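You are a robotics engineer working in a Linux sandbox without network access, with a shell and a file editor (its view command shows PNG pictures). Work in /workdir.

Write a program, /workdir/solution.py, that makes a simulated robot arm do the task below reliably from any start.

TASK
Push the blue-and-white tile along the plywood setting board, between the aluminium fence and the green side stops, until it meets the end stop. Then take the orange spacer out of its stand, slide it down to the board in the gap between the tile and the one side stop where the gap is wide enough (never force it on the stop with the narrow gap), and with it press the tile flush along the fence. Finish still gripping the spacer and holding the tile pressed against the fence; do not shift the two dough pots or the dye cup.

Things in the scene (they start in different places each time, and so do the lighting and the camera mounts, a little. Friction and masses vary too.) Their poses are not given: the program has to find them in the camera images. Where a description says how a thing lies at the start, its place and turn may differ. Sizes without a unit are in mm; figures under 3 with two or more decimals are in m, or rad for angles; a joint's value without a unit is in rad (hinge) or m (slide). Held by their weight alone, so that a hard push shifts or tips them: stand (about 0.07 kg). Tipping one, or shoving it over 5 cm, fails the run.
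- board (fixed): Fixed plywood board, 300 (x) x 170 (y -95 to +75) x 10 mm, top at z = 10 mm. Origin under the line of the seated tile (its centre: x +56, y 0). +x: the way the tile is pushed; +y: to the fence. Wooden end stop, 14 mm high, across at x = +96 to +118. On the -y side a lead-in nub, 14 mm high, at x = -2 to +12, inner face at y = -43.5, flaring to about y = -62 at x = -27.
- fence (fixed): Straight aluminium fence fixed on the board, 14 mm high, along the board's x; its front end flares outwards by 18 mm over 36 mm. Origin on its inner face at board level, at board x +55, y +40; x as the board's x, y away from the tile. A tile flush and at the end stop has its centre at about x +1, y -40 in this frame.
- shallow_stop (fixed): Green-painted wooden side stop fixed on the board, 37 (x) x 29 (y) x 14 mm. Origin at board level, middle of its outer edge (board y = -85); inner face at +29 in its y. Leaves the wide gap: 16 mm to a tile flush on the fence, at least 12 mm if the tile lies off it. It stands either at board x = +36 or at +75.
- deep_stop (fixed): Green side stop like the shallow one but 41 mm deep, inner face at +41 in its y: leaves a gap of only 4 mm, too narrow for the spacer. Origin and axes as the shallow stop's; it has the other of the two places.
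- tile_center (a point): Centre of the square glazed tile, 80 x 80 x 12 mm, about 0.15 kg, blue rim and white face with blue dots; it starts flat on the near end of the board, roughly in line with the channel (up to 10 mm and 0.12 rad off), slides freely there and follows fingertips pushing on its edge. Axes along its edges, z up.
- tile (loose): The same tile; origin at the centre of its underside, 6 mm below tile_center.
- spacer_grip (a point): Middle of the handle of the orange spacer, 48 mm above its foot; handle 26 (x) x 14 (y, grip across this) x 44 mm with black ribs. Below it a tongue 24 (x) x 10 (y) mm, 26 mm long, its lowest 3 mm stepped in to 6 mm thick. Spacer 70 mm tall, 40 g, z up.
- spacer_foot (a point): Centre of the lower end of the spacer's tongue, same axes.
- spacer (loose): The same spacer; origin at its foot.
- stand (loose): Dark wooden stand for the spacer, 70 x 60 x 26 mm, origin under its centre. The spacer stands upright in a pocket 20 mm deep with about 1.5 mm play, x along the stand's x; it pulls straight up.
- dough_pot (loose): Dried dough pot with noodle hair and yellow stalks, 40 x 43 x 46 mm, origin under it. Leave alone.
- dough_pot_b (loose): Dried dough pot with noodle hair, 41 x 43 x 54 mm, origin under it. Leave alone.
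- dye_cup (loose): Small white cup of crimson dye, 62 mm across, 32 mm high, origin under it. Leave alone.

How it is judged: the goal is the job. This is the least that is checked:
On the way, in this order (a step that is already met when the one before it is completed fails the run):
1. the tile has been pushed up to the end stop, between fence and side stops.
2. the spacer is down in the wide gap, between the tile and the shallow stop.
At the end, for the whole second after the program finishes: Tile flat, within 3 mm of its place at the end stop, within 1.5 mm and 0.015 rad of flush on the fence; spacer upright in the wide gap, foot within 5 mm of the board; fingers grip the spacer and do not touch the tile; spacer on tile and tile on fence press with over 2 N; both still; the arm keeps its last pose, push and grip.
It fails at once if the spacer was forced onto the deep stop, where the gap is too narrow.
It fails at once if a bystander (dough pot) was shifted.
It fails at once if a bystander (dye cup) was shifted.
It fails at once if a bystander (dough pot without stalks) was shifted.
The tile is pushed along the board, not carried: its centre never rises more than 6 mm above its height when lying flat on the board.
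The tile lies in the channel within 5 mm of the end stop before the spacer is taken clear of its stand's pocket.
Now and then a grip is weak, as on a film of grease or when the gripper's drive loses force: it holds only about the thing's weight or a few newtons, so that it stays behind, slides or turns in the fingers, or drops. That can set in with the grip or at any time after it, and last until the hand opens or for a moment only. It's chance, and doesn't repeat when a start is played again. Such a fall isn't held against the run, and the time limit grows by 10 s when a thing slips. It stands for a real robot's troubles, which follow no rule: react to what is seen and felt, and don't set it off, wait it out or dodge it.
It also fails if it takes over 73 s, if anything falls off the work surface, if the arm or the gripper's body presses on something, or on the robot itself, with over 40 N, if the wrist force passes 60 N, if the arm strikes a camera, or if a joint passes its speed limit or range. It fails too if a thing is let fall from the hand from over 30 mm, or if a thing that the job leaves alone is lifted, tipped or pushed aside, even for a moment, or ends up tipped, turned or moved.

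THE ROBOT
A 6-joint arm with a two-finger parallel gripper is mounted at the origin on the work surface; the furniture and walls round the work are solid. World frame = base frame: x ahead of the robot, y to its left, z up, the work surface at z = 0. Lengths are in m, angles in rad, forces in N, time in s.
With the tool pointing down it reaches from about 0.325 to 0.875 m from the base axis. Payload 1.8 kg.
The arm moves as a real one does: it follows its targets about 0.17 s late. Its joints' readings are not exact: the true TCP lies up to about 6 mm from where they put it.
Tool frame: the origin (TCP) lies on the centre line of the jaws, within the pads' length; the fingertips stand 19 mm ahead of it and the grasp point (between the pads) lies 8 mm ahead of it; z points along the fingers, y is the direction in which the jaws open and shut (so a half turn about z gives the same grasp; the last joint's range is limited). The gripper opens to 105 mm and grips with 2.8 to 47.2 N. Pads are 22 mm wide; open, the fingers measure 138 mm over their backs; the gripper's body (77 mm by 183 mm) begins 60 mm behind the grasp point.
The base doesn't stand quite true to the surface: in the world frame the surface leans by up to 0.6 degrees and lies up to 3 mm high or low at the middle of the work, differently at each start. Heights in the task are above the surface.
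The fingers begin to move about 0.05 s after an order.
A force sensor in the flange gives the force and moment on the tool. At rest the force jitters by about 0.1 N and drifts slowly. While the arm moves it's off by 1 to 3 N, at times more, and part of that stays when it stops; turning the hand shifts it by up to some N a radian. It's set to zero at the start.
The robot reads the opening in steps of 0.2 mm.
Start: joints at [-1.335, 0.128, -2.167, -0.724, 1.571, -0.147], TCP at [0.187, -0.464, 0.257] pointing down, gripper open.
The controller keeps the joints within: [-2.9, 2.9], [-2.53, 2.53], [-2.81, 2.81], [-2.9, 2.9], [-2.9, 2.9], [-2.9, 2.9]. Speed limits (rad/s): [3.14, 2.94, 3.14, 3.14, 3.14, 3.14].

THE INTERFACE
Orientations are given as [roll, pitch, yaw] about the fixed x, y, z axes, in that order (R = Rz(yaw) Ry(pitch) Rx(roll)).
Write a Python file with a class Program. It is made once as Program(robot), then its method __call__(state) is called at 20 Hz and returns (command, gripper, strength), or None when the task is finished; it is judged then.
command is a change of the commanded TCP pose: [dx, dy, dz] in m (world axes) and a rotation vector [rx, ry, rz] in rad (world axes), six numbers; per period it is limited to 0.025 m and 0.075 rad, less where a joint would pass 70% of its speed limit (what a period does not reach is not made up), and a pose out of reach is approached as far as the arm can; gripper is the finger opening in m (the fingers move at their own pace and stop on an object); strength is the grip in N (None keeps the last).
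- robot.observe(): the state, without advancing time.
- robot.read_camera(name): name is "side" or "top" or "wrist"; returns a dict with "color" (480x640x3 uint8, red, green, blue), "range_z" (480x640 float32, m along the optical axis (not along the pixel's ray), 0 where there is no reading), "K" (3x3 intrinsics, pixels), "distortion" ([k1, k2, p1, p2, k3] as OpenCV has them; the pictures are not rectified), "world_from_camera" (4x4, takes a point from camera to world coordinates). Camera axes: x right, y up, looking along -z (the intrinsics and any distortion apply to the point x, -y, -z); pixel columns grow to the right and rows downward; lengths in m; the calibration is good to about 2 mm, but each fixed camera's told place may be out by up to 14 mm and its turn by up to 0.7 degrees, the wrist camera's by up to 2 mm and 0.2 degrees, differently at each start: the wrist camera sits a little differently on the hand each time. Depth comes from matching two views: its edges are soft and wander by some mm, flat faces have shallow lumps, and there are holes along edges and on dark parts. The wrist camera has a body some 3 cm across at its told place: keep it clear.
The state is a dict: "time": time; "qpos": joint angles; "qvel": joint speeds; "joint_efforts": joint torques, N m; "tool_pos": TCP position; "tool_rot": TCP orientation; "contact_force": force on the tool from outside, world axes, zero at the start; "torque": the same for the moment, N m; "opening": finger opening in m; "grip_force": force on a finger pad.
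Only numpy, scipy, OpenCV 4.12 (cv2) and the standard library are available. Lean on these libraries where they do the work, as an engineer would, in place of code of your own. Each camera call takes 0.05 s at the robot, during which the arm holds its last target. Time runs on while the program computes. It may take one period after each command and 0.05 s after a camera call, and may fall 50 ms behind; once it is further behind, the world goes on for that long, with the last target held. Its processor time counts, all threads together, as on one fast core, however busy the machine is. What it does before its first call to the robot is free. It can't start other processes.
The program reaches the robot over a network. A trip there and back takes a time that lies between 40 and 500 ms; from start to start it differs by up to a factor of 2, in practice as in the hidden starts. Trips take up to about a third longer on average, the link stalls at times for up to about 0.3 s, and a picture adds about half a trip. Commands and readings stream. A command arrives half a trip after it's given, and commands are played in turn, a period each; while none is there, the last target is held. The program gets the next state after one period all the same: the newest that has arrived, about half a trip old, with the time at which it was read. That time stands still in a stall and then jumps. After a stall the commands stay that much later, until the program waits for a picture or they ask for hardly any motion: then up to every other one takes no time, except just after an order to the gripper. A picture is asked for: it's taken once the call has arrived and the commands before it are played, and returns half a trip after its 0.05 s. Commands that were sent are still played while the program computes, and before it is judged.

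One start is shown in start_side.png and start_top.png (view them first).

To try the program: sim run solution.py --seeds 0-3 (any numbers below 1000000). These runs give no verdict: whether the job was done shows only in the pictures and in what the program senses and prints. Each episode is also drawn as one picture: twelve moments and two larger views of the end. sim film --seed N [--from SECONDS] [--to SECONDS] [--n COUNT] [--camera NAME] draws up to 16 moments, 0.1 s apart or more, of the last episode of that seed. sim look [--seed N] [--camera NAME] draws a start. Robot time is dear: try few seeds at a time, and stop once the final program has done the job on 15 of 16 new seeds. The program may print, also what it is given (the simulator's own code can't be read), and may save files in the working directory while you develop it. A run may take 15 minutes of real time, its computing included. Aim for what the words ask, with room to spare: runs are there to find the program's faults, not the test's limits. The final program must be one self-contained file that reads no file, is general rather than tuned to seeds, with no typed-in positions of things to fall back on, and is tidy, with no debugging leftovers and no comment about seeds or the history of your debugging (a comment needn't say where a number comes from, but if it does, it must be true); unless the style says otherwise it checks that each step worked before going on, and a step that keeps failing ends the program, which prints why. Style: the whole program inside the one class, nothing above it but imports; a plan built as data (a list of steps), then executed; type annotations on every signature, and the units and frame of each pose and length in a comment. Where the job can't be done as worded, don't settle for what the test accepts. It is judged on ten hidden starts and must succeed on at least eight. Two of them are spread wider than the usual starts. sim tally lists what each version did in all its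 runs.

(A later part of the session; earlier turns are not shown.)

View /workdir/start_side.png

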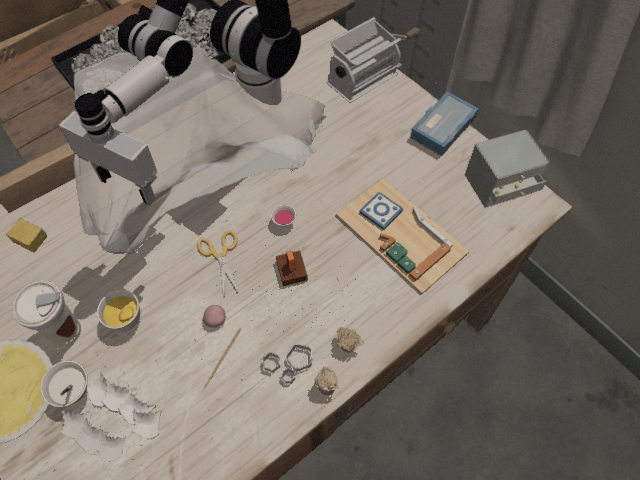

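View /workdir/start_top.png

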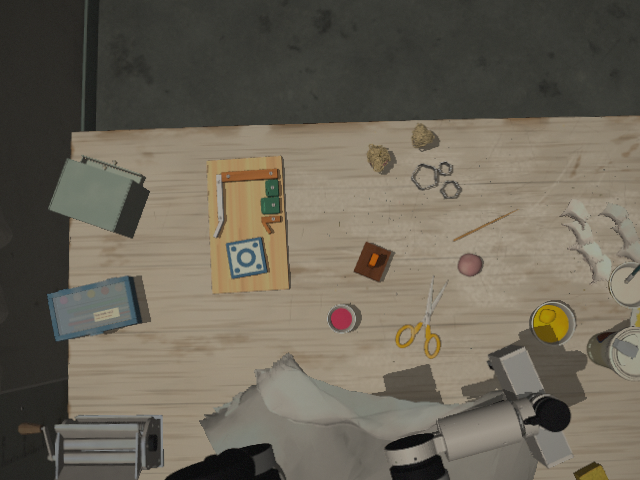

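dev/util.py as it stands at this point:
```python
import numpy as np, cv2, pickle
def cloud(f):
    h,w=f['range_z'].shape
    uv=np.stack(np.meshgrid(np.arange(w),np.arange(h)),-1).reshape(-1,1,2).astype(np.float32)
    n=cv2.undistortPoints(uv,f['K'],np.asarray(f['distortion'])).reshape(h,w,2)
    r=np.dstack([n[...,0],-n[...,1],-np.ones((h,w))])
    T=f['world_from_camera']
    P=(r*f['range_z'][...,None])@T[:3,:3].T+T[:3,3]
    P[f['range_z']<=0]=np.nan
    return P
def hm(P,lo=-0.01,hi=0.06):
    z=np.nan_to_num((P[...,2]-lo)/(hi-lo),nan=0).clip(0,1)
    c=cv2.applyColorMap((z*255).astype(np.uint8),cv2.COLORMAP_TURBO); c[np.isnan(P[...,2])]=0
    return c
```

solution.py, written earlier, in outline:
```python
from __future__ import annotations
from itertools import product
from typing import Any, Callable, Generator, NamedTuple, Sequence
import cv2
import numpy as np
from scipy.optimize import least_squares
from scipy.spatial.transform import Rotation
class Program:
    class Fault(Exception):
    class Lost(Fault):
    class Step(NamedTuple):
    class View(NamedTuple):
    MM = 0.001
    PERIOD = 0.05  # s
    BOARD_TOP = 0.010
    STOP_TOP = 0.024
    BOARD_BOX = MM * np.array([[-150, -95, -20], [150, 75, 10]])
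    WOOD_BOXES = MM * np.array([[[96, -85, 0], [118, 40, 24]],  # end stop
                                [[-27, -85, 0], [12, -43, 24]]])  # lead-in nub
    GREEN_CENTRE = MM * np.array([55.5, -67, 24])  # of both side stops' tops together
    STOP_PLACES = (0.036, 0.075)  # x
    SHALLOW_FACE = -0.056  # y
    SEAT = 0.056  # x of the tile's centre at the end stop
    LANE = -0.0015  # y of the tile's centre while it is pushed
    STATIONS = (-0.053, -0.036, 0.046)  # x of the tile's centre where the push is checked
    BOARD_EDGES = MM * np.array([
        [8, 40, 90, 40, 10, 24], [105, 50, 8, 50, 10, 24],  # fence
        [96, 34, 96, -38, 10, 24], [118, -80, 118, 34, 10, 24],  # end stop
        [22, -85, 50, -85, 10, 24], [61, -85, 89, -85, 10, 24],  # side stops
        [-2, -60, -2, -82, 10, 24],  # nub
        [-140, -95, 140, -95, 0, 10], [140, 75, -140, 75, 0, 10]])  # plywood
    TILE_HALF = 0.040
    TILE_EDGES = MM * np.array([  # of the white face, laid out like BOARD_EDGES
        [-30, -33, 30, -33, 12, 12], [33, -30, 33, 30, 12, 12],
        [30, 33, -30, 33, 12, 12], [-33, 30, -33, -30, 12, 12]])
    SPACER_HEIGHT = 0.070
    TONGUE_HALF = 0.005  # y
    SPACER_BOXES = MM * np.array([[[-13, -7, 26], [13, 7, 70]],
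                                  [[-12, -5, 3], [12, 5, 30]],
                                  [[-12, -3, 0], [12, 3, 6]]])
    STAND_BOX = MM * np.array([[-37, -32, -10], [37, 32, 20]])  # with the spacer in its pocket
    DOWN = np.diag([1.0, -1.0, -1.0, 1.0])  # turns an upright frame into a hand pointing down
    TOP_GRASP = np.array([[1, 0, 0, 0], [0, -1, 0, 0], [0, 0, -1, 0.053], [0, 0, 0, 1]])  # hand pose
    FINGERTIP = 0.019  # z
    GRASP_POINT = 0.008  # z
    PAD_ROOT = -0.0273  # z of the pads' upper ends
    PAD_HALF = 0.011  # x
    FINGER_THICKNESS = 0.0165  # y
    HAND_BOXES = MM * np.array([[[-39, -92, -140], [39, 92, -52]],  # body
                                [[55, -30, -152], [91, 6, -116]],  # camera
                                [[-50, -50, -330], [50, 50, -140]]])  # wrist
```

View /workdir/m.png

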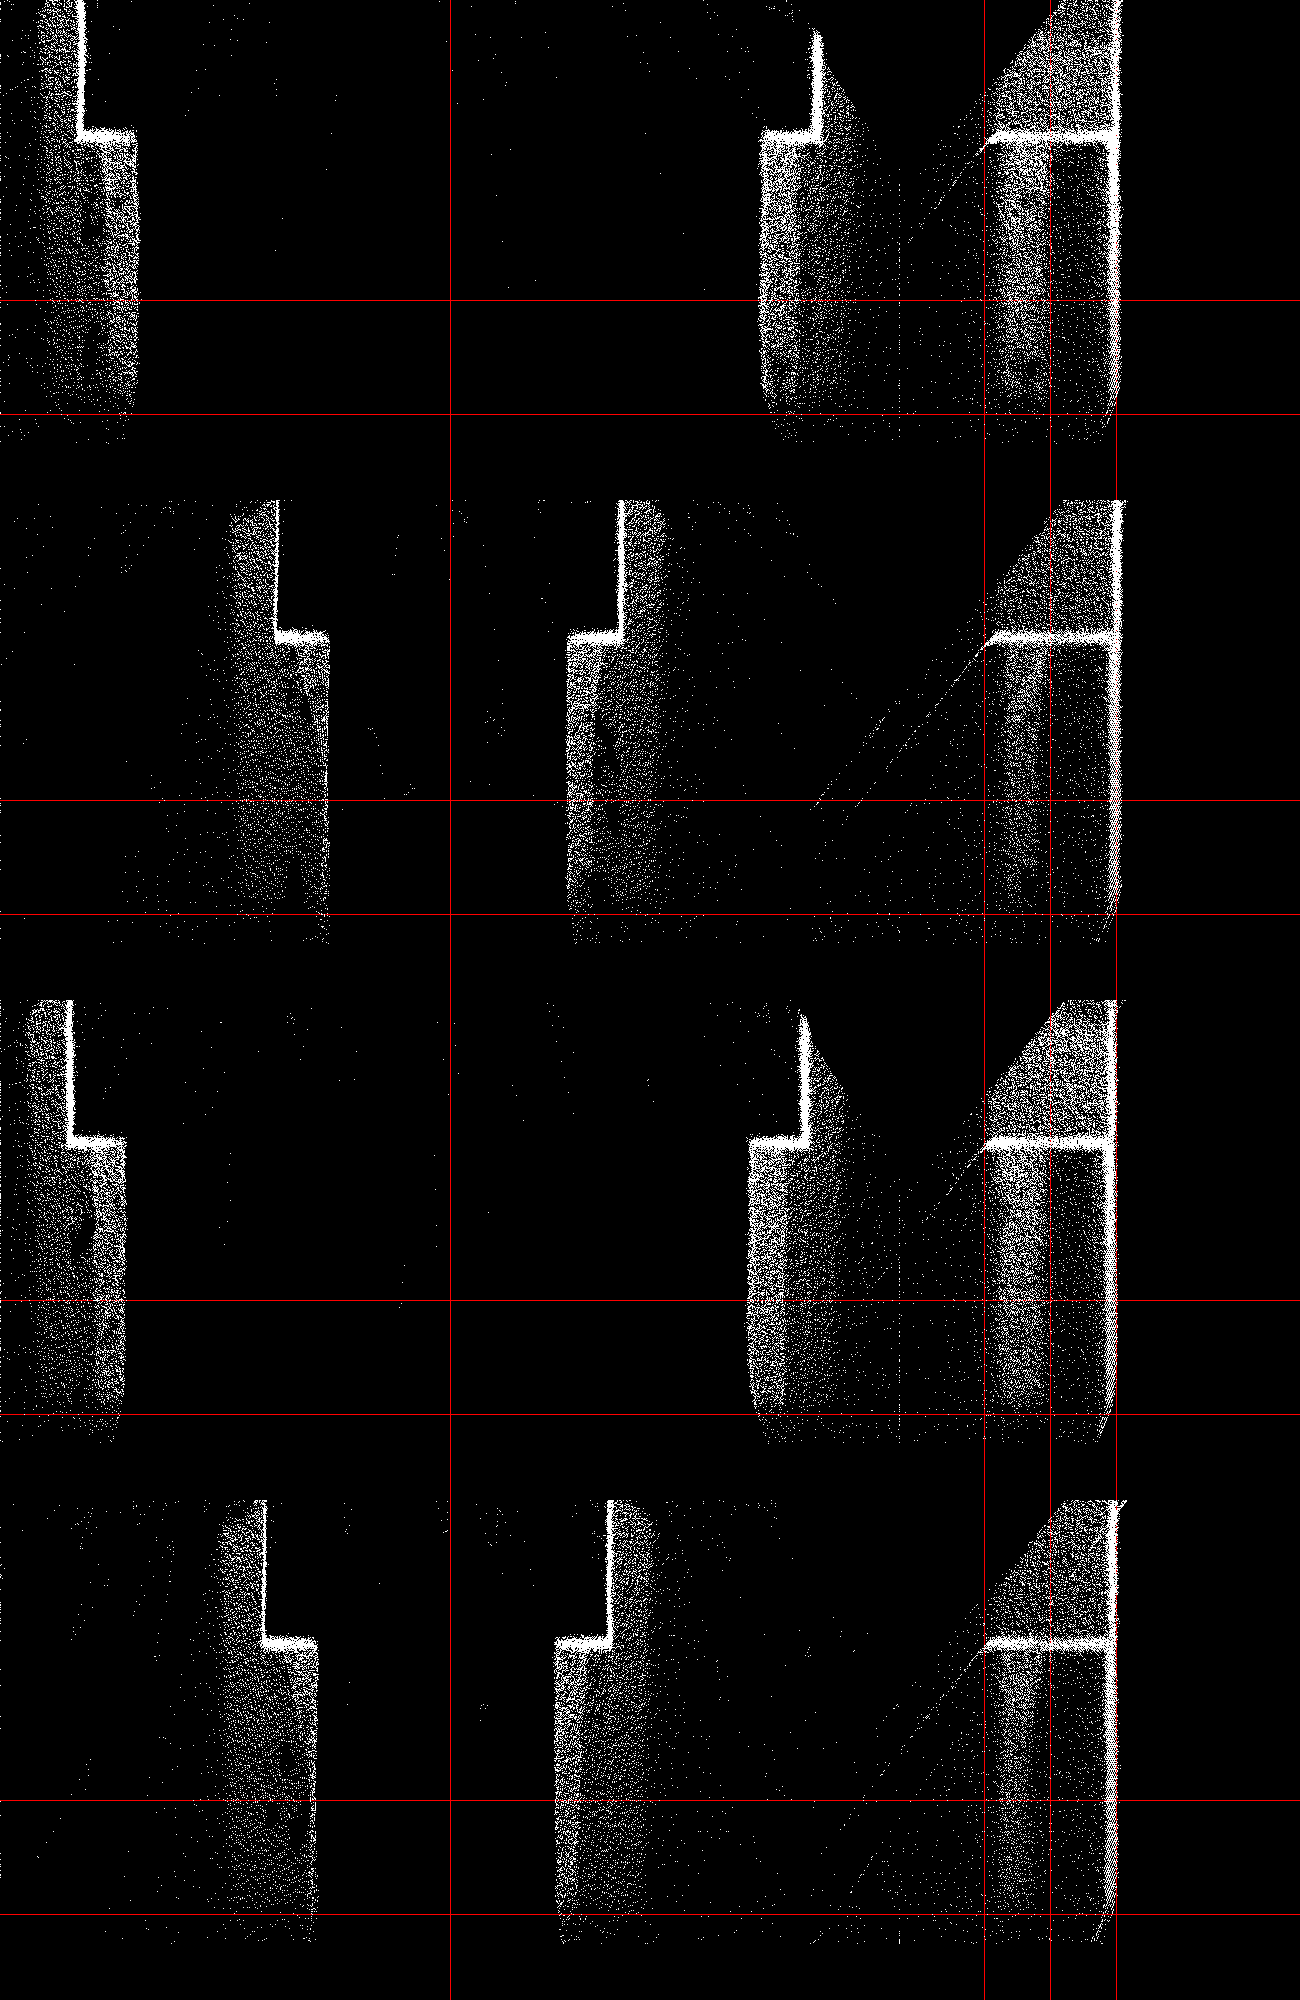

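```bash
cd /workdir; wc -l solution.py; cat > dev/t4.py <<'E'
import sys,glob,time;sys.path[:0]=['dev','.']
from util import *
from solution import *
for fn in sorted(glob.glob('data/p1*')):
    d,log=pickle.load(open(fn,'rb'))
    for n in ('b19','b10','b06','s16'):
        p=Program(None);f=d[n];p.state=f['state'];M=np.linalg.inv(p._hand())@f['world_from_camera']
        x,y,z=p._view('wrist',f,M).points.reshape(-1,3).T
        outward = np.abs(y) - p.state["opening"] / 2
        along, middle, within = np.abs(z + 0.008) < 0.012, np.abs(x) < 0.005, np.abs(outward - 0.0045) < 0.002
        inner = along & middle & (np.abs(outward) < 0.004)
        faces = (x[along & within & (np.abs(x - p.PAD_HALF) < 0.004)],y[inner & (y < 0)], y[inner & (y > 0)],z[middle & within & (np.abs(z - p.PAD_ROOT) < 0.004)])
        print(n,p.state['opening'],[(len(a),round(float(np.median(a))*1000,2) if len(a) else 0) for a in faces],np.isfinite(x).mean(),f['range_z'].dtype)
E
python3 dev/t4.py; grep -n "def _calibrate_wrist" -A18 solution.py
```

```text
762 solution.py
b19 0.104922 [(941, 10.37), (436, -55.58), (704, 55.24), (1104, -26.88)] 0.9868196614583333 float32
b10 0.104922 [(847, 10.34), (459, -55.55), (694, 55.13), (977, -26.74)] 0.9895345052083333 float32
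b06 0.039999 [(777, 10.52), (202, -22.19), (587, 22.66), (873, -26.86)] 0.9933984375 float32
s16 0.060099 [(857, 10.58), (297, -32.59), (651, 32.96), (779, -26.91)] 0.98759765625 float32
b19 0.104922 [(948, 9.84), (16, -55.82), (1091, 54.31), (743, -26.1)] 0.9889127604166666 float32
b10 0.104922 [(1080, 9.88), (15, -56.3), (1115, 54.0), (818, -25.94)] 0.993583984375 float32
b06 0.039999 [(940, 9.91), (58, -22.91), (470, 21.02), (628, -25.96)] 0.9948860677083333 float32
s16 0.060099 [(1056, 9.84), (45, -33.35), (746, 31.35), (911, -26.13)] 0.9912923177083334 float32
498:    def _calibrate_wrist(self) -> None:
499-        """Corrects the wrist camera's place on the hand by where it sees the open finger pads."""
500-        frame = self._read("wrist")
501-        self.told_mount = np.linalg.inv(self._hand()) @ frame["world_from_camera"]
502-        x, y, z = self._view("wrist", frame, self.told_mount).points.reshape(-1, 3).T  # m, hand frame
503-        outward = np.abs(y) - self.state["opening"] / 2
504-        along, middle, within = np.abs(z + 0.008) < 0.012, np.abs(x) < 0.005, np.abs(outward - 0.0045) < 0.002
505-        inner = along & middle & (np.abs(outward) < 0.004)
506-        faces = (x[along & within & (np.abs(x - self.PAD_HALF) < 0.004)],
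507-                 y[inner & (y < 0)], y[inner & (y > 0)],
508-                 z[middle & within & (np.abs(z - self.PAD_ROOT) < 0.004)])
509-        if min(map(len, faces)) < 20:
510-            raise self.Fault("the wrist camera does not see the finger pads")
511-        front, left, right, root = map(np.median, faces)
512-        self.mount = self._pose((self.PAD_HALF - front, -(left + right) / 2, self.PAD_ROOT - root)) @ self.told_mount
513-
514-    def _sample(self, view: Program.View, image: np.ndarray, points: np.ndarray) -> np.ndarray:
515-        """Reads a float image where points (m, world frame) appear in it; NaN outside."""
516-        local = self._local(view.camera, points.reshape(-1, 3)) * (1, -1, -1)
```

```bash
cd /workdir; python3 - <<'E'
s=open('solution.py').read()
s=s.replace("""        inner = along & middle & (np.abs(outward) < 0.004)
""","""        inner = (np.abs(z + 0.039) < 0.007) & (np.abs(x) < 0.008) & (np.abs(outward - 0.009) < 0.004)
""")
open('solution.py','w').write(s)
s=open('dev/t4.py').read()
s=s.replace("inner = along & middle & (np.abs(outward) < 0.004)","inner = (np.abs(z + 0.039) < 0.007) & (np.abs(x) < 0.008) & (np.abs(outward - 0.009) < 0.004)")
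open('dev/t4.py','w').write(s)
E
python3 dev/t4.py; OMP_NUM_THREADS=1 python3 dev/t3.py && python3 -c "
import cv2;i=cv2.imread('m.png');cv2.imwrite('m2.png',cv2.resize(i,None,fx=.8,fy=.8,interpolation=cv2.INTER_AREA))"
```

```text
b19 0.104922 [(941, 10.37), (1420, -61.41), (1816, 61.28), (1104, -26.88)] 0.9868196614583333 float32
b10 0.104922 [(847, 10.34), (1446, -61.41), (1805, 61.07), (977, -26.74)] 0.9895345052083333 float32
b06 0.039999 [(777, 10.52), (436, -28.85), (1216, 28.5), (873, -26.86)] 0.9933984375 float32
s16 0.060099 [(857, 10.58), (784, -38.87), (1445, 38.57), (779, -26.91)] 0.98759765625 float32
b19 0.104922 [(948, 9.84), (1531, -63.39), (2022, 59.12), (743, -26.1)] 0.9889127604166666 float32
b10 0.104922 [(1080, 9.88), (1529, -63.61), (1991, 58.81), (818, -25.94)] 0.993583984375 float32
b06 0.039999 [(940, 9.91), (515, -30.9), (1126, 26.55), (628, -25.96)] 0.9948860677083333 float32
s16 0.060099 [(1056, 9.84), (832, -40.94), (1401, 36.52), (911, -26.13)] 0.9912923177083334 float32
cal [ 0.66  0.17 -0.56  0.    0.    0.  ]
top [546.15   7.41   5.51   0.     0.   -61.59] [547.72   7.87   7.83  -5.53   5.41 -49.33] [ 482.06 -305.88   15.85   -5.53    5.41  -49.33] 0.06880855560302734
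g [549.64  15.27  -2.09   0.     0.   -61.59]
b19 [550.81  14.38  -0.58   4.47  13.25 -56.05] 0.03033900260925293
tile [-86.76   6.78  10.     0.     0.    25.24] [-86.29   6.9   10.     0.     0.    29.08]
tile by depth [-85.9    7.    10.     0.     0.    28.55]
b10 [550.84  14.26  -0.46   4.4   13.32 -56.79] 0.02649831771850586
b06 [550.82  14.1   -0.36   4.32  13.43 -57.41] 0.025633573532104492
b04 [550.73  13.99  -0.32   4.38  13.5  -55.28] 0.025270938873291016
s16 [ 482.99 -295.06    5.33   35.84   14.63  321.44] 204.0 0.030877351760864258
s12 [ 484.04 -296.3     5.39   12.48    1.95  328.24] 204.0 0.027495861053466797
cal [ 1.12  2.4  -1.36  0.    0.    0.  ]
top [545.41 131.78  -4.66   0.     0.   218.41] [541.65 132.22  -0.33  10.5    9.39 214.17] [ 497.22 -197.01    3.46   10.5     9.39  214.17] 0.05302762985229492
g [554.2  115.44  -5.26   0.     0.   258.41]
b19 [550.06 116.21  -3.93   4.91  13.93 232.14] 0.02861475944519043
tile [-83.19  -6.19  10.     0.     0.    61.48] [-82.59  -6.15  10.     0.     0.    56.63]
tile by depth [-82.25  -5.75  10.     0.     0.    58.28]
b10 [550.24 115.81  -3.84   4.72  13.93 233.41] 0.018039464950561523
b06 [550.18 116.19  -3.79   4.26  14.01 228.3 ] 0.015293121337890625
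b04 [550.17 115.64  -3.76   4.22  14.24 230.4 ] 0.014946460723876953
s16 [ 507.23 -210.52    2.71   54.36    3.73  630.3 ] 204.0 0.01881241798400879
s12 [ 510.15 -215.1     2.83  -40.21   13.41  652.37] 204.0 0.02203989028930664
```

View /workdir/m2.png

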